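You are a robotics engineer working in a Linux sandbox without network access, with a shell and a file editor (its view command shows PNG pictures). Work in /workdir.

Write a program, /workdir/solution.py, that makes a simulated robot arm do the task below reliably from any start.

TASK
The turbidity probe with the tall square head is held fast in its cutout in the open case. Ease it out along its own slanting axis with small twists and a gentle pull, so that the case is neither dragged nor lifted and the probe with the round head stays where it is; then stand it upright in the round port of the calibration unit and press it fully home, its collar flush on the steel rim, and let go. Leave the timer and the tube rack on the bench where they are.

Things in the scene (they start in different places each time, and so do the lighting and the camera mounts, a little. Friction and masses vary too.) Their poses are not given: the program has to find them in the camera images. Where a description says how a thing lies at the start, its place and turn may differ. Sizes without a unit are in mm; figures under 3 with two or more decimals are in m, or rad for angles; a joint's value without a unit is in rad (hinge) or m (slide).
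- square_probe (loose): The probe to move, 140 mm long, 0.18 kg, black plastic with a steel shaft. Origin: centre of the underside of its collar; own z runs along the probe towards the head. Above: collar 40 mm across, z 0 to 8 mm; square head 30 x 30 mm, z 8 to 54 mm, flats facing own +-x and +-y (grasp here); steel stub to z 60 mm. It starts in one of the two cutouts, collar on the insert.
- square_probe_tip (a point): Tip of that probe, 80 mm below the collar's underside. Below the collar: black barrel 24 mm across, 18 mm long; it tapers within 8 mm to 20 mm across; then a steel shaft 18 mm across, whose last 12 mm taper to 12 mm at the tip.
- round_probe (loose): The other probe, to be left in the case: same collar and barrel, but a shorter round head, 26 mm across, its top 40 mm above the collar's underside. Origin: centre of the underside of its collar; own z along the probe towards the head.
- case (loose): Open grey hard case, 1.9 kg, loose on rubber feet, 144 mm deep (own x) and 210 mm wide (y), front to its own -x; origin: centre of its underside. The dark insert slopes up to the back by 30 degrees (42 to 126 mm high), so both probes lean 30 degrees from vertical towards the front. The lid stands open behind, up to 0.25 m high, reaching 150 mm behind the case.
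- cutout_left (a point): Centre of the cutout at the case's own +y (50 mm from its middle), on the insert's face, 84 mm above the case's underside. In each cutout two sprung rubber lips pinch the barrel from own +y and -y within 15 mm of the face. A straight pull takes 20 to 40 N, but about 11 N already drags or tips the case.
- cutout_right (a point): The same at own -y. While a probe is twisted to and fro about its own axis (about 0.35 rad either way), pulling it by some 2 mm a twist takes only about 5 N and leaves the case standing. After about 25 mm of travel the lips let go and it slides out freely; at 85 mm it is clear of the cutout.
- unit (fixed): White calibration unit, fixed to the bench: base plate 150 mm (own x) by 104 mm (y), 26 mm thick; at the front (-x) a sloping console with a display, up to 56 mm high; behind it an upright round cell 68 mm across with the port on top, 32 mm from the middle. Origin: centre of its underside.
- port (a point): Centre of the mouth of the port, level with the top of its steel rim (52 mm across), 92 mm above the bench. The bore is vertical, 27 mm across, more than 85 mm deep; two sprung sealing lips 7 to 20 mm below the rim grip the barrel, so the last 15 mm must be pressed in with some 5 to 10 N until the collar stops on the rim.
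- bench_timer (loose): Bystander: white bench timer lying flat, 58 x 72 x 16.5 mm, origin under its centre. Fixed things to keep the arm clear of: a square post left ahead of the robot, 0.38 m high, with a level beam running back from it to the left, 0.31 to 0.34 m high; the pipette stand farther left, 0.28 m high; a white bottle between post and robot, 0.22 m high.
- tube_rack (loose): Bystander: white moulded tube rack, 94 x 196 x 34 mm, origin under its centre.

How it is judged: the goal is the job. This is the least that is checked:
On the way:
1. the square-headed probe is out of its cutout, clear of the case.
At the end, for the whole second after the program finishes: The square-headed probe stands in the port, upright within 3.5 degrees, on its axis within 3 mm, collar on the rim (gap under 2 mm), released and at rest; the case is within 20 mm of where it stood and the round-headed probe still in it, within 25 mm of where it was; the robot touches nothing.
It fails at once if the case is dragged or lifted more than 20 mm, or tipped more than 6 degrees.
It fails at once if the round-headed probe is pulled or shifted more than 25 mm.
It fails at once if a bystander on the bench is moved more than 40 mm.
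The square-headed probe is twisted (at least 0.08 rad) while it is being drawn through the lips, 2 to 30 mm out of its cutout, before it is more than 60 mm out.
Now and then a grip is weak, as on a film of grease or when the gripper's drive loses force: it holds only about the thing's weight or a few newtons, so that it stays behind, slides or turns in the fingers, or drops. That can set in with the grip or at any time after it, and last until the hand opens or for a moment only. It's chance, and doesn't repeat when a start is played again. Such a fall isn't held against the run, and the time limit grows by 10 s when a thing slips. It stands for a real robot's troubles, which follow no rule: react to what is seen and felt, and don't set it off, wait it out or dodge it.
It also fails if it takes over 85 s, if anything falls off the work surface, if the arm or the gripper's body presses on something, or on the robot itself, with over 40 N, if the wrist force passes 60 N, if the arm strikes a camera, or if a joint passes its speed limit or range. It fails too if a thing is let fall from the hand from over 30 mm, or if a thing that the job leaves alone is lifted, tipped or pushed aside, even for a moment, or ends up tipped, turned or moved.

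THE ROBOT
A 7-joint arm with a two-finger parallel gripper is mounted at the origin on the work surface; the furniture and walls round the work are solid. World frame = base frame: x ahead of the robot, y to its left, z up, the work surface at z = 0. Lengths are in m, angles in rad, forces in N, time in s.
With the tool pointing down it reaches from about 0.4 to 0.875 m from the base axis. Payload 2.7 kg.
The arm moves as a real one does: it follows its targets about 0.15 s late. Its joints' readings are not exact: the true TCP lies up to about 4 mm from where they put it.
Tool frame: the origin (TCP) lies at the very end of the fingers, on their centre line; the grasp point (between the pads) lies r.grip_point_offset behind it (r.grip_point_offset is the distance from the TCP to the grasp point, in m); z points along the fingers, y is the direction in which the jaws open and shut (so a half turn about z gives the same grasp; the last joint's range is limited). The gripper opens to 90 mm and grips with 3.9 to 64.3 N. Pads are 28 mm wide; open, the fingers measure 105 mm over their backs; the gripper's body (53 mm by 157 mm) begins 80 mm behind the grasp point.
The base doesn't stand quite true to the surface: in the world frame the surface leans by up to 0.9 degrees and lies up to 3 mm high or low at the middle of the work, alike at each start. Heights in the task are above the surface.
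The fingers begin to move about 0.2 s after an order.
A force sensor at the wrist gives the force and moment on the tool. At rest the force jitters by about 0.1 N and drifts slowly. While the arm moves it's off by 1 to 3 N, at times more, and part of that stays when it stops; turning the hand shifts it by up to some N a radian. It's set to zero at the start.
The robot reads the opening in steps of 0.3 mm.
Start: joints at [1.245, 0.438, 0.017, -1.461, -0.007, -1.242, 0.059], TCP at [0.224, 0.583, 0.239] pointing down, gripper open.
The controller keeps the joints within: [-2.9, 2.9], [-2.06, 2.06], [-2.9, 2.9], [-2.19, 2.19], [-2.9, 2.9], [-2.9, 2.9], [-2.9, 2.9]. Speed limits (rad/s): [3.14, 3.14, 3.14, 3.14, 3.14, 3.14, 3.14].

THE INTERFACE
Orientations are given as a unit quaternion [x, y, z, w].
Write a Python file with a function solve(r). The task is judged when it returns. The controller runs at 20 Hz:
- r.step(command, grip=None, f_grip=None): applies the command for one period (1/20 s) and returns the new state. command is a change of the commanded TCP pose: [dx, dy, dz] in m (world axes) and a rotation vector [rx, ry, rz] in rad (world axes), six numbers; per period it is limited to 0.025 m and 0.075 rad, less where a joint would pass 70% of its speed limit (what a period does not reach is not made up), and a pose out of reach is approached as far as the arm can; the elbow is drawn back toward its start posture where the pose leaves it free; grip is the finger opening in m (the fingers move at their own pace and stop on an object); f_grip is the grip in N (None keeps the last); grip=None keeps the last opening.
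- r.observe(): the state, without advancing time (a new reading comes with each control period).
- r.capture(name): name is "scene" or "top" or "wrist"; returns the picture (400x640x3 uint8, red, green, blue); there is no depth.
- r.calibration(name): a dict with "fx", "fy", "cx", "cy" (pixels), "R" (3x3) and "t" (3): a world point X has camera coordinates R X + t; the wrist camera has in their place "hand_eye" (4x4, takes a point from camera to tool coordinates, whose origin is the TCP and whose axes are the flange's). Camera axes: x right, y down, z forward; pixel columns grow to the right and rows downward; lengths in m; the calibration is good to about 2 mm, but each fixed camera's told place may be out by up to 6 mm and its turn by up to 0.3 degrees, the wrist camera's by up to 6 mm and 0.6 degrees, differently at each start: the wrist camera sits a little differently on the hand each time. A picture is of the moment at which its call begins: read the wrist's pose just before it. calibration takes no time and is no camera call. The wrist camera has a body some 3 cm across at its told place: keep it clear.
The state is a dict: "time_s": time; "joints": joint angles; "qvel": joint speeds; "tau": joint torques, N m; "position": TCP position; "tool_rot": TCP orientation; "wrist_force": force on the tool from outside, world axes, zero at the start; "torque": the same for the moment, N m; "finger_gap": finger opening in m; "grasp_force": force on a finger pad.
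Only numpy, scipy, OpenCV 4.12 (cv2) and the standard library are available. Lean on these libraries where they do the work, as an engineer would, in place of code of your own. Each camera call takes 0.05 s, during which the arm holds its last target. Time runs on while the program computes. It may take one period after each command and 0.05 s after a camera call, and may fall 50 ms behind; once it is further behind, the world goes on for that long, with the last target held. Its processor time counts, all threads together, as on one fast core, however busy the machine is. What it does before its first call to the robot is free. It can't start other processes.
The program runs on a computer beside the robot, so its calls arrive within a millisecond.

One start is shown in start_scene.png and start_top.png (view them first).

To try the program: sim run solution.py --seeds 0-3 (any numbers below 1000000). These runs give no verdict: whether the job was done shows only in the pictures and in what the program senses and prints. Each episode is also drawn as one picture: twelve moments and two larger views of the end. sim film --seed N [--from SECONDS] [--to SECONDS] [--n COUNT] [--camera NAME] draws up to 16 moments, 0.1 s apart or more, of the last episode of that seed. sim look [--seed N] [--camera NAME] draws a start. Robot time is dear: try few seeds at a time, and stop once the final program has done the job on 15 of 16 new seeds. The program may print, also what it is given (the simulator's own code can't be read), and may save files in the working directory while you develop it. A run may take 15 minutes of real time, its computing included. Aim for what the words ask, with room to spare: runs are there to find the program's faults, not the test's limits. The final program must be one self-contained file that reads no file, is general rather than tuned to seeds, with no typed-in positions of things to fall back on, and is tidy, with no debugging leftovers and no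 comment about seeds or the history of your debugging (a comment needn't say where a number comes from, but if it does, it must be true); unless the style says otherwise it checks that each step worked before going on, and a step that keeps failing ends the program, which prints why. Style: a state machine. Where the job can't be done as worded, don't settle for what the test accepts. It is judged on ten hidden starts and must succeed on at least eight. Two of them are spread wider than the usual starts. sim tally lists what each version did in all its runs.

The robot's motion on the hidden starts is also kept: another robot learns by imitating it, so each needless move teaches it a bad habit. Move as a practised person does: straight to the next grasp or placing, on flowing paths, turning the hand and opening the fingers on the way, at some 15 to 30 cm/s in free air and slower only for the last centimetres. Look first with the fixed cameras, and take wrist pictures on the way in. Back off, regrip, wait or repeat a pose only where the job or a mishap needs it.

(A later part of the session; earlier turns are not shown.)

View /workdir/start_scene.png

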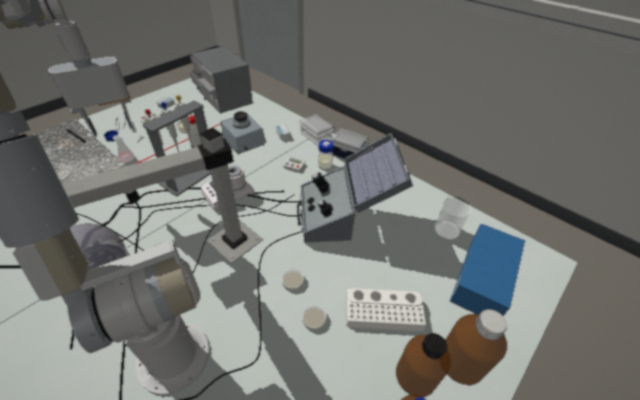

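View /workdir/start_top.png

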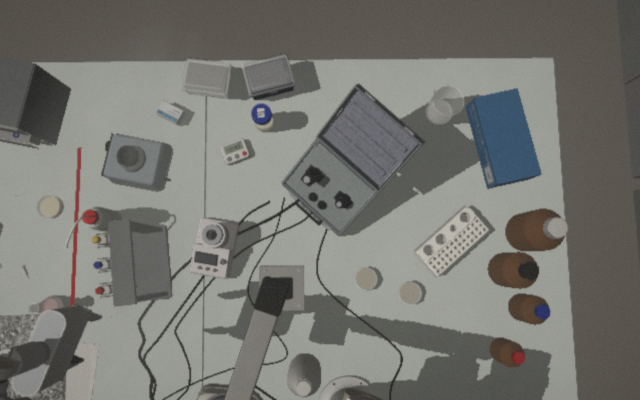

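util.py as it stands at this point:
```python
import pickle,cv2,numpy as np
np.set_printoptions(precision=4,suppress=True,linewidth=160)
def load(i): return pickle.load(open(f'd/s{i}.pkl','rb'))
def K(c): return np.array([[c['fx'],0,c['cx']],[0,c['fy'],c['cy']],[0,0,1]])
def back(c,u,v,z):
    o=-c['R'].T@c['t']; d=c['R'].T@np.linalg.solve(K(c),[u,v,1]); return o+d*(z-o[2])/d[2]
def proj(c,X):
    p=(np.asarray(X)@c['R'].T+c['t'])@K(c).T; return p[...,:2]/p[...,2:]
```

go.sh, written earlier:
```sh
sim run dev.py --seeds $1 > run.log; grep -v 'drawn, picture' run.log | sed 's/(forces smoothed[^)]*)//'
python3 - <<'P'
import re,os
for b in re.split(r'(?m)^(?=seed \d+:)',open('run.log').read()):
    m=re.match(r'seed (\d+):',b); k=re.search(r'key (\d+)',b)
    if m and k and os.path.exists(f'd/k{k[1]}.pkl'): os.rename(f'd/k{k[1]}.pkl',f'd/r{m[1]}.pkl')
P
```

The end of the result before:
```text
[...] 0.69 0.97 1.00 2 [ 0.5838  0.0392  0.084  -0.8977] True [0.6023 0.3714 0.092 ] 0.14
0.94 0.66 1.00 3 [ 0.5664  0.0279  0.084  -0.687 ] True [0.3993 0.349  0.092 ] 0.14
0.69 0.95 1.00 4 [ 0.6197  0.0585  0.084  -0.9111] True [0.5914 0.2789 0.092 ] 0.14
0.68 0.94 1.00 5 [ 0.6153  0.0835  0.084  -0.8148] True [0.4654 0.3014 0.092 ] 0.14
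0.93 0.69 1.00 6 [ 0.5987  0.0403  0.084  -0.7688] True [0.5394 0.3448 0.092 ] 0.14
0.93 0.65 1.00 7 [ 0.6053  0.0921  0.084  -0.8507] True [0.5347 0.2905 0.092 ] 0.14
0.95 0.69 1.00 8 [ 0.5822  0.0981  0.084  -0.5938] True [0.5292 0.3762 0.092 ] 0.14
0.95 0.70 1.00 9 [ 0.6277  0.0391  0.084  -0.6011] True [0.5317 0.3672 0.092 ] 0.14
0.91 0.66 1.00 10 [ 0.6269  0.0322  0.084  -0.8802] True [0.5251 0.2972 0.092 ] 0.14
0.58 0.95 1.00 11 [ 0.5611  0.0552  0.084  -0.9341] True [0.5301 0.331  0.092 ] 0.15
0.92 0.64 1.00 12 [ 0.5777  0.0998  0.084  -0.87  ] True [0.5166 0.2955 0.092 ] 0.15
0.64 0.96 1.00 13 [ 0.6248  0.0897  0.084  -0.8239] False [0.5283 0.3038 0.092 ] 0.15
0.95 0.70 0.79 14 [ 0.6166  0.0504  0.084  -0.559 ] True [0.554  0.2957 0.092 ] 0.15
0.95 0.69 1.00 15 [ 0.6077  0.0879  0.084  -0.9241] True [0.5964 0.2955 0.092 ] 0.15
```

```bash
cd /workdir; cat > show.py <<'E'
from util import *
import sys, solution as S
from scipy.spatial.transform import Rotation as Ro
D=pickle.load(open(f'd/r{sys.argv[1]}.pkl','rb'))
def overlay(i,z=3,w=160,h=160):
    n,st,im,state=D['I'][i]; v=S.View.__new__(S.View); v.gray=im[...,0]; U=[]
    for j,name,o,P,blind,parts in D['F']:
        if j!=i: continue
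        v.projection=P;v.blind=blind
        U+=[s[2] for s in S.outline_samples(v,{k:S.Part(*p) for k,p in parts.items()})]
    U=np.vstack(U) if U else np.array([[320,220.]]); c=np.median(U,0) if np.ptp(U,axis=0).max()>w else (U.min(0)+U.max(0))/2
    x0=int(np.clip(c[0]-w/2,0,640-w));y0=int(np.clip(c[1]-h/2,0,400-h))
    im=cv2.resize((255*(im[y0:y0+h,x0:x0+w,::-1]/255.)**.7).astype('u1'),None,fx=z,fy=z,interpolation=cv2.INTER_CUBIC)
    for p in U:
        q=(p-[x0,y0]+.5)*z-.5; cv2.circle(im,(int(round(q[0])),int(round(q[1]))),1,(0,255,0),-1)
    cv2.putText(im,'%d %s %.1f'%(i,state,st['time_s']),(3,14),0,.5,(0,0,255),1); return im
if sys.argv[2]=='f':
    for i,name,o,*_ in D['F']: print(i,'%.2f'%D['I'][i][1]['time_s'],name,o[0]*1000,'%.2f'%o[1],o[2])
elif sys.argv[2]=='i':
    ims=[overlay(int(i)) for i in sys.argv[3:]]
    while len(ims)%4: ims.append(0*ims[0])
    cv2.imwrite('a.png',np.vstack([np.hstack(ims[i:i+4]) for i in range(0,len(ims),4)]))
else:
    a,b,k=map(float,sys.argv[3:6]); F=S.insert_pose(D['case'])@S.pose((0,D['side']*.05,0)); 
    for st,T,state,zero,held in [l for l in D['L'] if a<=l[0]['time_s']<=b][::int(k)]:
        G=F if state in('grip','ease_out','regrip','reach') or sys.argv[2]=='c' else S.pose(D['port'])
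        tool=S.pose(st['position'],Ro.from_quat(st['tool_rot']).as_rotvec())
        A=np.linalg.inv(G)@tool@held; C=np.linalg.inv(G)@T@held
        np.set_printoptions(precision=1,floatmode='fixed',formatter={'float':lambda x:'%6.1f'%x})
        print('%.2f'%st['time_s'],state[:5],'cmd',C[:3,3]*1000,'act',A[:3,3]*1000,'rot',np.degrees(Ro.from_matrix(A[:3,:3]).as_euler('zyx')),'F',G[:3,:3].T@(st['wrist_force']-zero),'%.1f %.0f'%(st['finger_gap']*1000,st['grasp_force']))
E
bash go.sh 2-3; python3 show.py 3 f;  python3 show.py 3 l 4 9 1
```

```text
seed 2: ran (23.8 s, 0.1 s of it while the program computed)
  peaks : {'wrist_N': 23.88, 'joint_speed': 0.32}
  printed:
    key 27544 survey@0.0 reach@0.2 grip@4.2 ease_out@5.0 carry@15.6 insert@18.1 release@21.4
seed 3: ran (22.45 s, 0.15 s of it while the program computed)
  peaks : {'wrist_N': 26.11, 'joint_speed': 0.24}
  printed:
    key 30288 survey@0.0 reach@0.2 grip@4.3 ease_out@5.0 carry@14.0 insert@16.8 release@19.9
2 run
1 0.05 calibrate_camera [-0.339  -0.0547  1.9105  0.5127  1.7098  0.1861] 0.82 119
1 0.05 find_case [ 566.3088   27.7849   83.9997 -687.9671   -0.0001    0.    ] 0.94 72
1 0.05 find_case [ 565.7705   27.4765   83.9999 -686.6167    0.       -0.0001] 0.66 49
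1 0.05 find_port [399.2211 348.9163  92.    ] 1.00 14
2 0.44 see_port [399.2211 348.9163  92.    ] 0.00 0
3 0.74 see_port [395.9927 358.1658  91.6532] 0.31 18
4 1.04 see_port [397.5558 358.9857  91.7249] 1.00 61
5 1.34 see_port [398.329  358.7249  91.701 ] 1.00 61
6 1.64 see_port [399.2989 358.2623  91.6286] 1.00 34
7 1.94 see_case [ 565.6388   33.7776   81.2006 -686.5414   -0.8217    0.1572] 0.94 148
7 1.94 see_port [399.5807 357.5653  91.6026] 0.92 60
8 2.24 see_case [ 565.9545   33.6253   80.7329 -685.363    -0.7073    0.3945] 0.91 150
8 2.24 see_port [399.9596 356.8301  91.4785] 0.82 49
9 2.54 see_case [ 566.1184   33.8347   80.8065 -684.8075   -0.257     1.3454] 0.96 164
10 2.84 see_case [ 566.4277   34.1886   81.067  -684.1648    0.0016    0.9699] 0.96 173
11 3.14 see_case [ 566.6821   34.6182   81.8928 -683.993     0.3911    0.79  ] 0.96 193
12 3.44 see_case [ 566.6933   34.5724   82.1121 -685.7085    0.5681    2.2216] 0.94 224
13 3.74 see_case [ 566.4722   34.4592   82.5552 -685.1228    0.7821    0.7722] 0.85 207
14 4.04 see_case [ 566.3274   34.4596   82.7661 -685.9167    1.5377    0.0354] 0.76 199
15 5.44 see_slide [-0.0114  0.0569 -1.508 ] 0.57 30
16 6.29 see_slide [-0.0697  0.0284 -0.0589] 0.72 38
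17 7.14 see_slide [-0.0119  0.232  -0.0223] 0.74 40
18 7.99 see_slide [0.0307 0.0647 0.0494] 0.81 44
19 8.84 see_slide [ 0.0194  0.1796 -0.0385] 0.65 35
20 9.69 see_slide [ 0.0317 -0.0014 -0.0266] 0.59 32
21 10.54 see_slide [0.0123 0.1326 0.0389] 0.57 31
22 11.39 see_slide [ 0.0429  0.0915 -0.0752] 0.72 39
23 12.24 see_slide [0.0316 0.1537 0.1317] 0.70 38
24 13.09 see_slide [-0.0251  0.0055 -0.0594] 0.65 35
25 13.94 see_slide [-0.0382  0.1254  0.0053] 0.69 37
29 15.14 see_held [-0.3595  0.106  -0.2337  1.3554  0.3496] 0.81 64
29 15.14 see_port [399.9596 356.8301  91.4785] 0.00 0
30 15.44 see_held [-0.126   0.0306 -0.3823 -0.8913 -3.9396] 0.66 52
30 15.44 see_port [399.9596 356.8301  91.4785] 0.00 0
31 15.74 see_held [-0.2089  0.008  -0.152   0.2047  1.8813] 0.81 64
31 15.74 see_port [399.9596 356.8301  91.4785] 0.00 0
32 16.04 see_held [-0.0237 -0.0137  0.0216 -0.6011  1.604 ] 0.84 66
32 16.04 see_port [401.6387 355.9269  91.4418] 0.93 27
33 16.34 see_held [-0.3162  0.0246 -0.5112 -0.0498 -4.8627] 0.73 57
33 16.34 see_port [400.2172 355.524   91.2643] 0.83 58
34 16.64 see_held [-0.207   0.0045 -0.203  -0.302   0.7856] 0.74 58
34 16.64 see_port [399.9977 355.3971  91.0089] 0.74 56
4.04 reach cmd [   0.0    0.1    7.7] act [   3.1    1.0   17.1] rot [  -0.1   -0.2    0.1] F [   1.0   -1.6   -0.7] 56.1 0
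4.14 reach cmd [   0.0    0.1    4.8] act [   2.0    1.0   12.3] rot [   0.0   -0.1    0.0] F [   0.7   -1.4   -1.2] 56.1 0
4.19 reach cmd [   0.0    0.1    2.9] act [   1.5    0.9   10.3] rot [   0.0   -0.1    0.0] F [   0.5   -1.0   -0.6] 56.1 0
4.24 reach cmd [   0.0    0.0    0.9] act [   1.3    0.9    8.2] rot [   0.0   -0.1    0.0] F [   0.8   -1.2   -0.6] 56.1 0
4.29 reach cmd [   0.0   -0.0   -0.0] act [   1.1    0.8    6.1] rot [   0.0   -0.1    0.0] F [   1.0   -1.2   -0.4] 56.1 0
4.34 grip cmd [   0.0   -0.0   -0.0] act [   0.9    0.7    4.1] rot [   0.0   -0.1    0.0] F [   0.6   -2.0   -0.9] 56.1 0
4.39 grip cmd [   0.0   -0.0   -0.0] act [   0.7    0.5    2.5] rot [   0.0   -0.1   -0.0] F [   0.6   -1.9   -0.5] 56.1 0
4.44 grip cmd [   0.0   -0.0   -0.0] act [   0.5    0.3    1.6] rot [   0.0   -0.1   -0.0] F [   0.5   -1.7   -0.2] 56.1 0
4.49 grip cmd [   0.0   -0.0   -0.0] act [   0.4    0.3    1.1] rot [  -0.0   -0.1   -0.0] F [   0.6   -1.6   -0.1] 56.1 0
4.54 grip cmd [   0.0   -0.0   -0.0] act [   0.3    0.4    1.0] rot [  -0.0   -0.1   -0.0] F [   0.5   -1.7   -0.0] 56.1 0
4.59 grip cmd [   0.0   -0.0   -0.0] act [   0.2    0.5    0.8] rot [  -0.0   -0.1    0.0] F [   0.4    0.0   -0.0] 56.1 0
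4.64 grip cmd [   0.0   -0.0   -0.0] act [  -0.0    0.6    0.8] rot [  -0.0   -0.0    0.0] F [  -0.1    0.1    0.0] 56.1 0
4.69 grip cmd [   0.0   -0.0   -0.0] act [  -0.2    0.6    0.7] rot [  -0.0   -0.0    0.0] F [   0.1    0.2   -0.0] 56.1 0
4.74 grip cmd [   0.0   -0.0   -0.0] act [  -0.4    0.6    0.6] rot [  -0.1    0.0   -0.0] F [  -0.0    0.2   -0.2] 56.1 0
4.79 grip cmd [   0.0   -0.0   -0.0] act [  -0.6    0.7    0.5] rot [  -0.1    0.0   -0.0] F [  -0.0    0.2   -0.2] 53.4 0
4.84 grip cmd [   0.0   -0.0   -0.0] act [  -0.8    0.6    0.4] rot [  -0.1    0.0   -0.0] F [  -0.4    0.4   -0.1] 48.7 0
4.89 grip cmd [   0.0   -0.0   -0.0] act [  -0.6    0.5    0.3] rot [  -0.1    0.0   -0.0] F [  -0.2    0.5   -0.1] 43.1 0
4.94 grip cmd [   0.0   -0.0   -0.0] act [  -0.6    0.4    0.2] rot [  -0.0    0.0   -0.1] F [  -0.2    0.1   -0.2] 37.2 0
4.99 grip cmd [   0.0   -0.0   -0.0] act [  -0.5    0.3    0.1] rot [  -0.0   -0.0   -0.1] F [  -0.3    0.0   -0.2] 31.3 0
5.04 grip cmd [   0.0   -0.0   -0.0] act [  -0.6    0.1    0.0] rot [  -0.0   -0.0   -0.1] F [   0.1   -0.4    5.4] 29.8 55
5.09 ease_ cmd [   0.6   -0.1   -0.0] act [   0.0    0.0   -0.0] rot [   0.0   -0.0   -0.0] F [   0.2   -1.3    8.6] 29.8 55
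5.14 ease_ cmd [   0.6   -0.1    0.1] act [   0.0    0.1   -0.1] rot [   0.1   -0.0   -0.0] F [  -0.5   -2.2   12.5] 29.8 55
5.19 ease_ cmd [   0.6   -0.1    0.3] act [   0.1    0.2   -0.1] rot [   0.6   -0.1    0.0] F [  -1.2   -1.8   13.2] 29.8 55
5.24 ease_ cmd [   0.6   -0.1    0.5] act [   0.0    0.3   -0.0] rot [   2.0   -0.1    0.2] F [   0.8    1.1    3.8] 29.8 55
5.29 ease_ cmd [   0.6   -0.1    0.6] act [  -0.2   -0.4    0.1] rot [   4.2   -0.2    0.2] F [   0.9    1.1   -6.7] 29.8 55
5.34 ease_ cmd [   0.6   -0.0    0.8] act [  -0.6   -1.3    0.4] rot [   7.2   -0.1    0.3] F [   0.3    1.9   -6.2] 29.8 55
5.39 ease_ cmd [   0.6    0.0    0.9] act [  -0.9   -1.3    0.6] rot [  10.3   -0.1    0.3] F [  -0.4    2.9   -5.1] 29.8 55
5.44 ease_ cmd [   0.6    0.1    1.0] act [  -1.2   -1.3    0.7] rot [  13.4   -0.0    0.3] F [  -0.7    2.5   -2.8] 29.8 55
5.54 ease_ cmd [   0.6    0.2   -0.5] act [  -1.4   -1.2   -0.7] rot [  17.5    0.0    0.2] F [  -1.7    2.8   -3.7] 29.8 55
5.59 ease_ cmd [   0.5    0.2   -0.4] act [  -1.3   -1.3   -0.6] rot [  18.5    0.1    0.2] F [  -1.8    2.8   -5.2] 29.8 55
5.64 ease_ cmd [   0.5    0.2   -0.3] act [  -1.2   -1.3   -0.5] rot [  18.8    0.1    0.2] F [  -2.4    2.3   -8.0] 29.8 55
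5.69 ease_ cmd [   0.5    0.3   -0.3] act [  -1.1   -1.2   -0.5] rot [  18.6    0.1    0.1] F [  -3.8    2.3   -8.9] 29.8 55
5.74 ease_ cmd [   0.4    0.3   -0.3] act [  -1.3   -1.1   -0.5] rot [  17.9    0.0   -0.0] F [   0.9    2.0  -10.0] 29.8 55
5.79 ease_ cmd [   0.4    0.3   -0.3] act [  -1.7   -0.0   -0.6] rot [  16.4    0.0   -0.1] F [   7.2   -1.6    1.4] 29.8 55
5.84 ease_ cmd [   0.5    0.2    0.1] act [  -1.8    0.1   -0.8] rot [  14.3    0.1   -0.2] F [   5.4   -6.0    2.0] 29.8 55
5.89 ease_ cmd [   0.6    0.0    0.4] act [  -1.7    0.7   -0.8] rot [  11.3    0.1   -0.3] F [   1.6   -7.0    1.3] 29.8 55
5.94 ease_ cmd [   0.7   -0.1    0.8] act [  -1.7    0.8   -0.9] rot [   8.0    0.1   -0.4] F [   2.1   -6.1    0.5] 29.8 55
5.99 ease_ cmd [   0.7   -0.3    1.1] act [  -1.7    0.8   -0.8] rot [   4.4    0.1   -0.4] F [   1.6   -6.4   -1.1] 29.8 55
6.04 ease_ cmd [   0.7   -0.5    1.4] act [  -1.7    0.9   -0.7] rot [   0.7    0.1   -0.3] F [   2.2   -6.3   -2.3] 29.8 55
6.09 ease_ cmd [   0.7   -0.6    1.6] act [  -1.6    0.9   -0.6] rot [  -3.0    0.1   -0.3] F [   0.9   -4.4   -3.2] 29.8 55
6.14 ease_ cmd [   0.7   -0.7    1.9] act [  -1.6    0.7   -0.5] rot [  -6.6    0.1   -0.3] F [   0.1   -3.7   -3.2] 29.8 55
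6.19 ease_ cmd [   0.7   -0.8    2.0] act [  -1.5    0.5   -0.4] rot [ -10.0    0.1   -0.3] F [  -0.9   -2.0   -3.6] 29.8 55
6.24 ease_ cmd [   0.7   -0.9    2.1] act [  -1.4    0.4   -0.3] rot [ -12.8    0.1   -0.3] F [  -2.0   -1.4   -3.8] 29.8 55
6.29 ease_ cmd [   0.7   -0.9    2.2] act [  -1.3    0.3   -0.1] rot [ -15.1    0.1   -0.3] F [  -1.7   -0.7   -4.4] 29.8 55
6.39 ease_ cmd [   0.6   -0.9    2.1] act [  -1.0    0.2    0.1] rot [ -18.0    0.1   -0.2] F [  -2.6    0.1   -7.3] 29.8 55
6.44 ease_ cmd [   0.6   -0.9    2.2] act [  -0.9   -0.0    0.2] rot [ -18.7    0.1   -0.2] F [  -2.4    0.2  -10.0] 29.8 55
6.49 ease_ cmd [   0.6   -0.9    2.2] act [  -0.8   -0.3    0.5] rot [ -18.9    0.1   -0.2] F [  -3.1    0.8  -11.7] 29.8 55
6.54 ease_ cmd [   0.5   -0.8    2.2] act [  -0.8   -0.2    0.8] rot [ -18.6    0.1   -0.1] F [  -4.2    0.8  -12.9] 29.8 55
6.59 ease_ cmd [   0.4   -0.8    2.2] act [  -0.7   -0.8    1.0] rot [ -17.8    0.0   -0.0] F [  -3.1    3.3   -6.0] 29.8 55
6.64 ease_ cmd [   0.4   -0.7    2.5] act [  -0.6   -2.0    1.2] rot [ -16.1   -0.1   -0.0] F [  -4.9    6.7  -10.9] 29.8 55
6.69 ease_ cmd [   0.3   -0.5    2.5] act [  -0.6   -3.3    2.0] rot [ -13.6   -0.1   -0.1] F [  -5.1    4.3  -10.1] 29.8 55
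6.74 ease_ cmd [   0.2   -0.4    2.5] act [  -0.5   -3.3    3.1] rot [ -10.7   -0.1    0.0] F [  -3.6    2.8  -12.5] 29.8 55
6.79 ease_ cmd [   0.1   -0.3    2.5] act [  -0.2   -2.8    4.3] rot [  -7.4   -0.2    0.1] F [  -3.5    1.6  -11.2] 29.8 55
6.84 ease_ cmd [   0.1   -0.2    2.5] act [  -0.0   -2.6    5.1] rot [  -3.8   -0.2    0.2] F [  -3.4    0.6   -8.7] 29.8 55
6.89 ease_ cmd [   0.0   -0.2    2.5] act [   0.3   -2.4    5.5] rot [  -0.2   -0.2    0.3] F [  -1.9   -0.3   -7.4] 29.8 55
6.94 ease_ cmd [  -0.0   -0.2    2.8] act [   0.7   -2.2    5.7] rot [   3.5   -0.2    0.3] F [  -1.0   -0.7   -4.7] 29.8 55
6.99 ease_ cmd [  -0.1   -0.1    3.0] act [   1.1   -2.1    5.9] rot [   7.1   -0.3    0.3] F [   0.3   -0.8   -5.2] 29.8 55
7.04 ease_ cmd [  -0.1   -0.1    3.2] act [   1.4   -2.1    6.0] rot [  10.3   -0.3    0.3] F [   0.2   -1.7   -4.4] 29.8 55
7.09 ease_ cmd [  -0.1   -0.2    3.3] act [   1.6   -2.2    6.1] rot [  13.1   -0.3    0.3] F [   0.6   -0.7   -3.8] 29.8 55
7.14 ease_ cmd [  -0.0   -0.2    3.3] act [   1.6   -2.3    6.2] rot [  15.3   -0.2    0.3] F [  -0.5   -0.5   -4.9] 29.8 55
7.24 ease_ cmd [  -0.0   -0.2    3.3] act [   1.6   -2.2    6.2] rot [  18.2   -0.2    0.3] F [   0.2   -1.1   -3.6] 29.8 55
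7.29 ease_ cmd [  -0.0   -0.2    3.4] act [   1.4   -1.9    6.2] rot [  18.9   -0.2    0.2] F [   1.2   -3.6   -1.1] 29.8 55
7.34 ease_ cmd [  -0.0   -0.3    3.5] act [   1.3   -1.8    6.1] rot [  19.1   -0.2    0.2] F [   1.9   -4.6    3.5] 29.8 55
7.39 ease_ cmd [   0.0   -0.4    3.7] act [   1.4   -1.8    6.0] rot [  18.8   -0.2    0.1] F [  -1.1   -2.9    7.4] 29.8 55
7.44 ease_ cmd [   0.0   -0.5    3.9] act [   1.2   -1.9    5.9] rot [  17.9   -0.2   -0.0] F [   3.6   -3.5    4.9] 29.8 55
7.49 ease_ cmd [   0.1   -0.6    4.1] act [   0.6   -1.5    5.4] rot [  16.3   -0.1   -0.2] F [   7.3   -9.4    3.5] 29.8 55
7.54 ease_ cmd [   0.2   -0.8    4.3] act [  -0.1   -1.3    4.8] rot [  14.0    0.0   -0.4] F [   4.8  -11.3    3.0] 29.8 55
7.59 ease_ cmd [   0.3   -1.1    4.6] act [  -0.9   -1.2    4.3] rot [  11.1    0.1   -0.5] F [   2.8  -11.0    3.5] 29.8 55
7.64 ease_ cmd [   0.3   -1.4    4.8] act [  -1.5   -1.2    4.0] rot [   7.9    0.1   -0.5] F [   2.5  -11.1    4.4] 29.8 55
7.69 ease_ cmd [   0.4   -1.6    5.0] act [  -1.6   -1.2    3.9] rot [   4.3    0.1   -0.4] F [   2.4  -10.4   -0.8] 29.8 55
7.74 ease_ cmd [   0.4   -1.9    5.3] act [  -1.6   -1.2    3.9] rot [   0.6    0.1   -0.4] F [   2.0   -9.3   -1.9] 29.8 55
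7.79 ease_ cmd [   0.5   -2.1    5.5] act [  -1.5   -1.2    3.9] rot [  -3.1    0.1   -0.4] F [   0.9   -8.1   -1.9] 29.8 55
7.84 ease_ cmd [   0.5   -2.3    5.6] act [  -1.4   -1.2    3.9] rot [  -6.7    0.1   -0.3] F [  -0.7   -6.3   -2.0] 29.8 55
7.89 ease_ cmd [   0.4   -2.4    5.7] act [  -1.3   -1.2    3.9] rot [ -10.0    0.1   -0.3] F [  -1.3   -4.5   -2.3] 29.8 55
7.94 ease_ cmd [   0.4   -2.5    5.8] act [  -1.2   -1.2    4.0] rot [ -12.9    0.1   -0.3] F [  -2.3   -3.0   -3.3] 29.8 55
7.99 ease_ cmd [   0.4   -2.6    5.8] act [  -1.2   -1.2    4.1] rot [ -15.2    0.1   -0.2] F [  -2.7   -3.2   -3.9] 29.8 55
8.09 ease_ cmd [   0.3   -2.6    5.9] act [  -0.9   -1.3    4.4] rot [ -18.0    0.1   -0.2] F [  -2.6   -2.2   -5.8] 29.8 55
8.14 ease_ cmd [   0.3   -2.7    6.0] act [  -0.8   -1.5    4.5] rot [ -18.7    0.1   -0.2] F [  -3.1   -2.1   -9.3] 29.8 55
8.19 ease_ cmd [   0.2   -2.7    6.0] act [  -0.8   -1.8    4.7] rot [ -18.9    0.1   -0.2] F [  -3.1   -1.4  -11.6] 29.8 55
8.24 ease_ cmd [   0.2   -2.7    6.0] act [  -0.8   -1.8    4.9] rot [ -18.7    0.0   -0.1] F [  -5.6   -0.9  -12.4] 29.8 55
8.29 ease_ cmd [   0.1   -2.7    6.0] act [  -0.8   -2.3    5.0] rot [ -17.8   -0.0    0.0] F [  -4.6    1.6   -7.4] 29.8 55
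8.34 ease_ cmd [  -0.0   -2.6    6.3] act [  -0.6   -3.6    5.2] rot [ -16.1   -0.1    0.0] F [  -5.3    5.7   -7.7] 29.8 55
8.39 ease_ cmd [  -0.1   -2.5    6.6] act [  -0.6   -4.0    6.0] rot [ -13.6   -0.1    0.1] F [  -3.2    2.4  -11.0] 29.8 55
8.44 ease_ cmd [  -0.2   -2.4    6.6] act [  -0.4   -3.8    7.1] rot [ -10.7   -0.2    0.2] F [  -3.0    2.0  -12.5] 29.8 55
8.49 ease_ cmd [  -0.2   -2.3    6.6] act [  -0.2   -3.4    8.4] rot [  -7.4   -0.2    0.3] F [  -2.7    0.7  -10.8] 29.8 55
8.54 ease_ cmd [  -0.3   -2.3    6.6] act [   0.1   -3.2    9.2] rot [  -3.8   -0.2    0.4] F [  -2.0    0.2   -8.3] 29.8 55
8.59 ease_ cmd [  -0.3   -2.2    6.6] act [   0.5   -3.0    9.7] rot [  -0.2   -0.3    0.4] F [  -0.8   -0.4   -6.0] 29.8 55
8.64 ease_ cmd [  -0.3   -2.2    6.9] act [   0.9   -2.8   10.0] rot [   3.5   -0.3    0.4] F [  -0.7   -0.9   -4.7] 29.8 55
8.69 ease_ cmd [  -0.3   -2.2    7.1] act [   1.4   -2.7   10.1] rot [   7.0   -0.3    0.5] F [   0.1   -1.3   -4.5] 29.8 55
8.74 ease_ cmd [  -0.3   -2.2    7.3] act [   1.6   -2.7   10.2] rot [  10.3   -0.3    0.5] F [  -0.5   -1.3   -4.2] 29.8 55
8.79 ease_ cmd [  -0.4   -2.2    7.4] act [   1.6   -2.8   10.4] rot [  13.1   -0.3    0.4] F [  -0.1   -1.6   -3.7] 29.8 55
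8.84 ease_ cmd [  -0.4   -2.2    7.4] act [   1.7   -2.9   10.4] rot [  15.3   -0.3    0.4] F [  -0.3   -1.5   -3.6] 29.8 55
8.94 ease_ cmd [  -0.4   -2.3    7.4] act [   1.6   -2.9   10.5] rot [  18.2   -0.3    0.4] F [   1.0   -1.4   -2.8] 29.8 55
8.99 ease_ cmd [  -0.3   -2.3    7.5] act [   1.4   -2.8   10.5] rot [  18.9   -0.2    0.3] F [   1.8   -2.8   -1.3] 29.8 55
```

View /workdir/pics/film_23_3.png

```bash
cd /workdir; ls pics; python3 show.py 3 l 13 22 2;  python3 show.py 3 i 12 14 15 24 27 29 31 32 33 34 35
```

View /workdir/a.png

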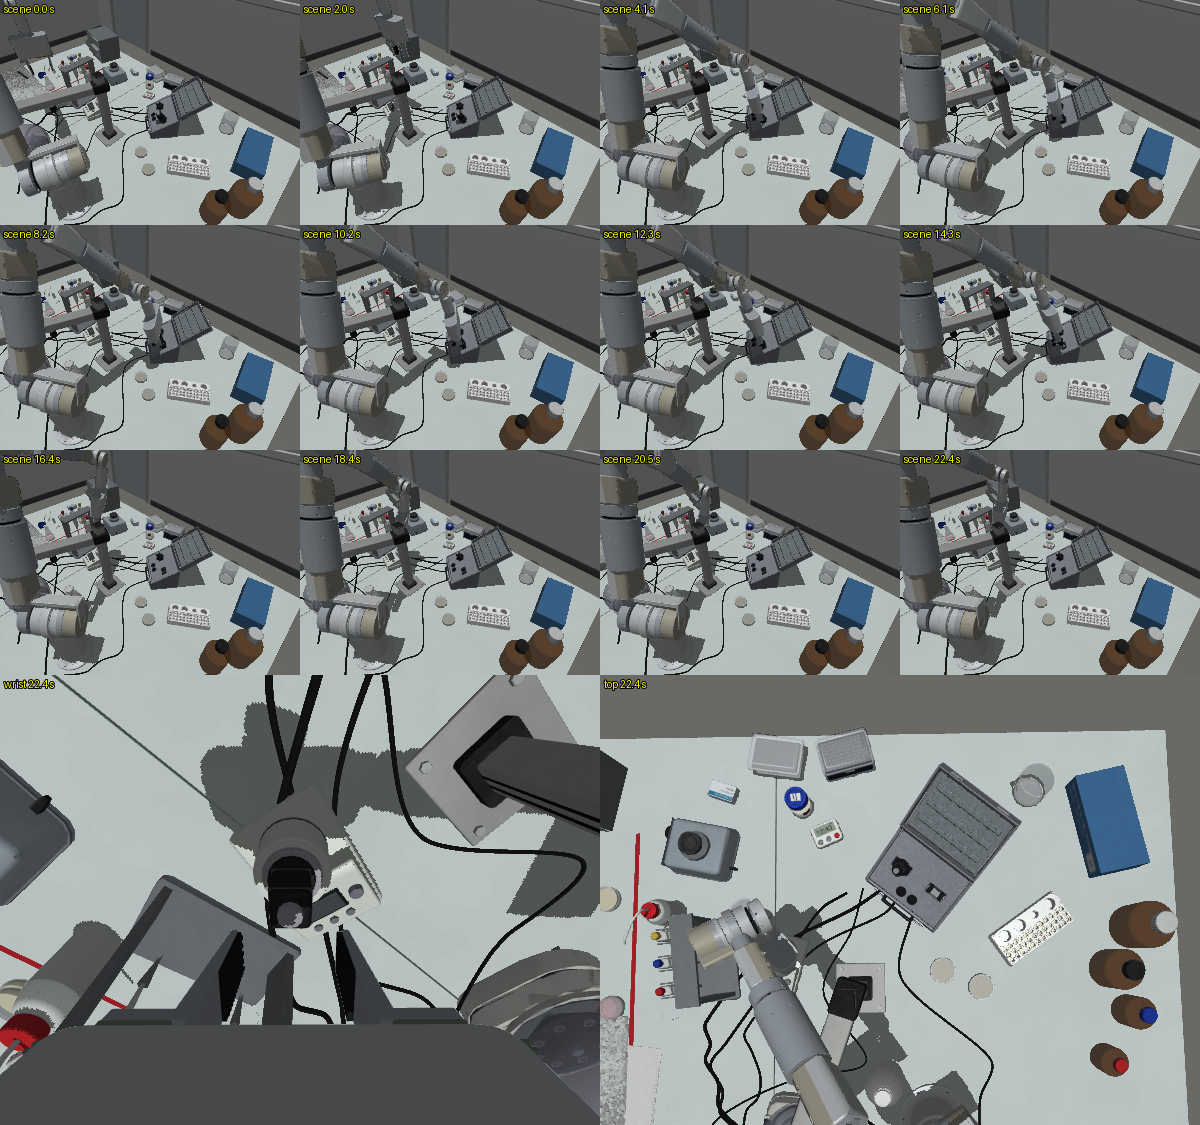

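```text
film_19_0.png
film_20_3.png
film_21_6.png
film_23_2.png
film_23_3.png
look_1.png
13.04 ease_ cmd [  -1.4   -6.2   20.8] act [  -1.5   -4.5   18.8] rot [ -13.1    0.0   -0.2] F [  -1.1   -1.2   -2.1] 29.8 55
13.19 ease_ cmd [  -1.5   -6.3   20.8] act [  -1.1   -4.4   19.4] rot [ -18.2   -0.0   -0.2] F [  -1.4   -0.6   -2.7] 29.8 55
13.29 ease_ cmd [  -1.5   -6.3   21.1] act [  -0.8   -4.7   20.0] rot [ -19.0   -0.1   -0.1] F [  -1.3   -0.5   -2.5] 29.8 55
13.39 ease_ cmd [  -1.5   -6.2   21.5] act [  -0.7   -5.1   20.4] rot [ -17.8   -0.2    0.1] F [  -1.1    2.1   -2.5] 29.8 55
13.49 ease_ cmd [  -1.6   -6.0   22.2] act [  -1.1   -6.1   21.7] rot [ -13.6   -0.3    0.3] F [  -0.7    5.3   -3.6] 29.8 55
13.59 ease_ cmd [  -1.6   -5.8   22.9] act [  -1.4   -6.6   24.1] rot [  -7.4   -0.2    0.3] F [  -1.9    0.8   -4.5] 29.8 55
13.69 ease_ cmd [  -1.6   -5.7   23.5] act [  -1.2   -6.7   25.5] rot [  -0.1   -0.2    0.4] F [  -1.0   -0.3   -2.1] 29.8 55
13.79 ease_ cmd [  -1.7   -5.6   24.0] act [  -1.2   -6.6   26.2] rot [   7.1   -0.2    0.4] F [   0.1   -0.5   -1.3] 29.8 55
13.89 ease_ cmd [  -1.7   -5.6   24.2] act [  -1.3   -6.3   26.7] rot [  13.2   -0.2    0.4] F [  -0.8   -0.4   -2.4] 29.8 55
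14.04 carry cmd [ 119.2 -354.3   14.8] act [ 119.3 -355.2   14.4] rot [ -25.0  -23.2  -19.8] F [   0.1    0.6   -2.3] 29.8 55
14.14 carry cmd [ 115.8 -351.5   22.6] act [ 118.6 -355.2   15.0] rot [ -24.0  -23.0  -19.9] F [   0.1    0.4   -2.5] 29.8 55
14.24 carry cmd [ 107.9 -345.1   40.1] act [ 116.8 -354.2   18.1] rot [ -23.5  -22.8  -20.1] F [   3.3    1.5   -5.3] 29.8 55
14.39 carry cmd [  96.4 -335.8   65.8] act [ 108.5 -347.0   35.9] rot [ -23.4  -22.6  -20.1] F [   2.6    0.2   -4.1] 29.8 55
14.49 carry cmd [  86.3 -327.7   88.3] act [  99.4 -339.9   54.0] rot [ -23.3  -22.5  -20.1] F [   1.1    0.5   -3.3] 29.8 55
14.64 carry cmd [  85.6 -300.0  113.3] act [  86.1 -327.1   87.8] rot [ -23.6  -22.4  -20.1] F [  -0.4   -0.4   -1.1] 29.8 55
14.74 carry cmd [  93.0 -276.9  122.0] act [  84.9 -314.6  105.4] rot [ -24.1  -22.0  -20.0] F [  -1.4    0.2   -1.3] 29.8 55
14.84 carry cmd [ 104.8 -247.7  129.2] act [  90.4 -292.5  119.7] rot [ -25.1  -21.3  -19.2] F [  -0.5   -1.5   -1.3] 29.8 55
14.99 carry cmd [ 118.0 -218.5  134.2] act [ 103.6 -255.0  132.3] rot [ -26.4  -19.8  -17.8] F [   0.3   -0.2   -2.9] 29.8 55
15.09 carry cmd [ 129.0 -195.3  137.2] act [ 112.5 -231.8  136.6] rot [ -27.5  -18.4  -17.0] F [  -0.1   -0.7   -2.1] 29.8 55
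15.24 carry cmd [ 142.0 -158.7  141.0] act [ 129.4 -194.5  141.6] rot [ -29.2  -16.5  -15.5] F [   0.2    0.8   -2.3] 29.8 55
15.34 carry cmd [ 146.3 -133.2  143.7] act [ 137.2 -172.5  144.1] rot [ -30.6  -15.1  -14.6] F [   0.4    0.0   -3.1] 29.8 55
15.44 carry cmd [ 143.2 -100.7  146.6] act [ 143.5 -147.0  146.8] rot [ -32.2  -13.6  -13.5] F [   0.6   -0.8   -2.3] 29.8 55
15.59 carry cmd [ 127.6  -71.6  148.3] act [ 143.5 -108.0  149.7] rot [ -34.8  -11.2  -11.4] F [   1.4    0.2   -3.2] 29.8 55
15.69 carry cmd [ 107.7  -53.8  149.0] act [ 134.5  -86.0  151.1] rot [ -37.1   -9.2   -9.8] F [   2.2   -0.2   -2.5] 29.8 55
15.84 carry cmd [  72.3  -34.7  148.6] act [ 110.3  -56.6  150.2] rot [ -40.2   -6.4   -7.2] F [  -0.1    1.1   -3.4] 29.8 55
15.94 carry cmd [  48.5  -22.8  147.5] act [  88.4  -44.5  150.3] rot [ -41.9   -4.8   -6.0] F [   1.3   -0.7   -2.9] 29.8 55
16.04 carry cmd [  21.7   -9.4  144.3] act [  64.4  -32.1  149.7] rot [ -43.7   -3.4   -4.4] F [  -0.8   -1.1   -3.3] 29.8 55
16.19 carry cmd [   1.1    0.9  135.5] act [  31.0  -15.2  146.9] rot [ -46.0   -1.5   -2.3] F [   0.6   -1.3   -2.6] 29.8 55
16.29 carry cmd [  -0.1    1.4  120.5] act [  14.5   -6.3  141.3] rot [ -47.3   -0.8   -1.1] F [  -1.0    0.0   -1.0] 29.8 55
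16.44 carry cmd [  -0.0    1.1  105.9] act [   4.5   -1.5  124.9] rot [ -48.0   -0.6   -0.6] F [  -0.4   -0.2   -3.0] 29.8 55
16.54 carry cmd [   0.1    0.6  102.0] act [   2.4    0.7  116.2] rot [ -48.2   -0.6   -0.3] F [   0.3   -0.4   -2.8] 29.8 55
16.64 carry cmd [   0.2    0.4   97.0] act [   0.3    2.0  108.5] rot [ -48.1   -0.4   -0.2] F [  -0.5    0.0   -2.3] 29.8 55
16.79 carry cmd [   0.0    0.0   92.0] act [  -0.2    1.8  100.0] rot [ -48.2   -0.2   -0.1] F [   0.2    0.2   -2.9] 29.8 55
16.89 inser cmd [   0.0    0.0   86.0] act [   0.2    1.2   95.4] rot [ -48.3   -0.1   -0.1] F [  -0.3    0.2   -0.1] 29.8 55
16.99 inser cmd [   0.0    0.1   80.0] act [   0.3    0.7   89.9] rot [ -48.3   -0.1   -0.1] F [   0.4   -0.5    0.5] 29.8 55
17.09 inser cmd [   0.0    0.0   74.0] act [   0.3    0.5   83.8] rot [ -48.4   -0.1   -0.1] F [   0.3    0.3    0.9] 29.8 55
17.19 inser cmd [   0.1    0.1   68.0] act [   0.3    0.4   77.6] rot [ -48.4   -0.1   -0.1] F [   0.6    0.2    0.2] 29.8 55
17.29 inser cmd [   0.1    0.0   62.0] act [   0.3    0.3   71.6] rot [ -48.4   -0.1   -0.1] F [   0.5   -0.5   -0.1] 29.8 55
17.39 inser cmd [   0.1    0.0   56.0] act [   0.4    0.4   65.6] rot [ -48.4   -0.1   -0.1] F [   0.0   -0.5    0.1] 29.8 55
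17.49 inser cmd [   0.1   -0.0   50.0] act [   0.4    0.3   59.6] rot [ -48.4   -0.1   -0.1] F [   0.0   -0.1   -0.6] 29.8 55
17.59 inser cmd [   0.1   -0.0   44.0] act [   0.4    0.3   53.6] rot [ -48.4   -0.1   -0.1] F [   0.1    0.0    0.0] 29.8 55
17.69 inser cmd [   0.1   -0.1   38.0] act [   0.4    0.3   47.6] rot [ -48.4   -0.1   -0.1] F [   0.6   -0.4    0.8] 29.8 55
17.79 inser cmd [   0.2   -0.1   32.0] act [   0.4    0.3   41.6] rot [ -48.4   -0.1   -0.1] F [   0.4    0.2    0.4] 29.8 55
17.89 inser cmd [   0.2   -0.1   26.3] act [   0.4    0.3   35.6] rot [ -48.4   -0.1   -0.1] F [  -0.2   -0.1    0.2] 29.8 55
17.99 inser cmd [   0.1   -0.1   21.7] act [   0.4    0.2   29.8] rot [ -48.4   -0.1   -0.1] F [   0.6   -0.2   -0.0] 29.8 55
18.09 inser cmd [   0.2   -0.1   17.9] act [   0.3    0.2   24.7] rot [ -48.4   -0.0   -0.1] F [  -0.3   -0.0    0.4] 29.8 55
18.19 inser cmd [   0.2   -0.2   14.9] act [   0.3    0.3   20.6] rot [ -48.4   -0.0   -0.1] F [   0.5   -0.8    0.4] 29.8 55
18.29 inser cmd [   0.2   -0.2   12.5] act [  -0.1    0.8   17.3] rot [ -48.4   -0.0   -0.0] F [  -0.5    1.4    1.1] 29.8 55
18.39 inser cmd [   0.1   -0.1   10.5] act [  -0.3    1.2   14.8] rot [ -48.3    0.0   -0.0] F [  -1.8    1.5    1.9] 29.8 55
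18.49 inser cmd [  -0.0    0.1    8.9] act [  -0.4    1.4   12.6] rot [ -48.3   -0.0    0.0] F [  -1.6    2.2    1.4] 29.8 55
18.59 inser cmd [  -0.1    0.3    7.6] act [  -0.4    1.6   10.8] rot [ -48.4   -0.0    0.0] F [  -1.6    2.6    2.3] 29.8 55
18.69 inser cmd [  -0.3    0.5    6.4] act [  -0.3    1.7    9.5] rot [ -48.4   -0.0    0.0] F [  -2.1    3.1    2.6] 29.8 55
18.79 inser cmd [  -0.4    0.7    5.2] act [  -0.3    1.9    8.4] rot [ -48.4   -0.0    0.1] F [  -1.8    2.4    5.2] 29.8 55
18.89 inser cmd [  -0.6    0.9    4.0] act [  -0.3    1.9    7.4] rot [ -48.4   -0.0    0.1] F [  -1.9    1.2    7.3] 29.8 55
18.99 inser cmd [  -0.7    1.0    2.8] act [  -0.4    1.8    6.0] rot [ -48.5   -0.0    0.1] F [  -1.3    0.7    4.4] 29.8 55
19.09 inser cmd [  -0.9    1.0    1.6] act [  -0.4    1.7    4.5] rot [ -48.4   -0.0    0.0] F [  -1.3    1.2    5.0] 29.8 55
19.19 inser cmd [  -1.0    1.1    0.4] act [  -0.4    1.7    3.3] rot [ -48.4   -0.1    0.0] F [  -1.2    1.0    5.2] 29.8 55
19.29 inser cmd [  -1.1    1.2   -0.8] act [  -0.5    1.7    2.0] rot [ -48.4   -0.1   -0.0] F [  -0.9    1.0    5.4] 29.8 55
19.39 inser cmd [  -1.1    1.3   -2.0] act [  -0.5    1.7    0.8] rot [ -48.4   -0.1   -0.0] F [  -0.7    0.8    5.3] 29.8 55
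19.49 inser cmd [  -1.2    1.4   -3.2] act [  -0.5    1.7   -0.4] rot [ -48.4   -0.1   -0.1] F [  -0.3    0.8    5.1] 29.8 55
19.59 inser cmd [  -1.2    1.4   -4.4] act [  -0.5    1.7   -1.6] rot [ -48.4   -0.1   -0.1] F [  -0.0    0.8    5.2] 29.8 55
19.69 inser cmd [  -1.2    1.5   -5.6] act [  -0.5    1.7   -2.8] rot [ -48.4   -0.1   -0.1] F [   0.5    1.0    5.4] 29.8 55
19.79 inser cmd [  -1.2    1.5   -6.5] act [  -0.5    1.7   -3.3] rot [ -48.4   -0.1   -0.1] F [  -1.3   -1.3   15.6] 29.8 55
19.89 inser cmd [  -1.3    1.4   -6.8] act [  -0.5    1.7   -3.3] rot [ -48.4   -0.1   -0.0] F [  -2.0   -2.4   18.2] 29.8 55
19.99 relea cmd [  -1.4    1.3   -6.8] act [  -0.5    1.7   -3.3] rot [ -48.4   -0.0   -0.0] F [  -2.8   -2.8   24.5] 29.8 55
20.09 relea cmd [  -1.4    1.3   -6.8] act [  -0.5    1.7   -3.3] rot [ -48.4   -0.0   -0.0] F [  -3.7   -3.2   27.8] 29.8 55
20.19 relea cmd [  -1.4    1.3   -6.8] act [   0.1    1.5   -4.6] rot [ -48.4   -0.2   -0.0] F [   1.1   -0.3    2.4] 32.5 0
20.29 relea cmd [  -1.4    1.3   -6.8] act [  -1.2    0.5   -6.5] rot [ -48.4   -0.0   -0.2] F [  -0.2   -0.3    1.8] 42.8 0
20.39 relea cmd [  -1.4    1.3   -2.3] act [  -1.5    0.7   -6.7] rot [ -48.4   -0.0   -0.2] F [  -0.2   -0.3    2.1] 53.4 0
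20.49 relea cmd [  -1.4    1.3    8.2] act [  -1.7    0.5   -6.7] rot [ -48.5    0.0   -0.3] F [   0.7    0.1    2.2] 55.8 0
20.59 relea cmd [  -1.4    1.3   24.1] act [  -5.0   -1.7   -1.9] rot [ -48.4    0.5   -0.6] F [  -0.1   -0.2    0.9] 56.1 0
20.69 relea cmd [  -1.4    1.3   38.6] act [  -3.9   -0.6   12.9] rot [ -48.4    0.4   -0.4] F [  -1.2   -1.2    1.5] 56.1 0
20.79 relea cmd [  -1.4    1.3   50.0] act [  -1.8    1.0   30.5] rot [ -48.4    0.1   -0.2] F [   0.4   -1.0    1.5] 56.1 0
20.89 relea cmd [  -1.4    1.3   58.1] act [  -0.9    1.7   44.9] rot [ -48.4   -0.1   -0.0] F [   0.5   -0.4    3.4] 56.1 0
20.99 relea cmd [  -1.4    1.3   62.7] act [  -0.8    1.9   55.0] rot [ -48.4   -0.1   -0.0] F [  -0.1    0.1    2.5] 56.1 0
```

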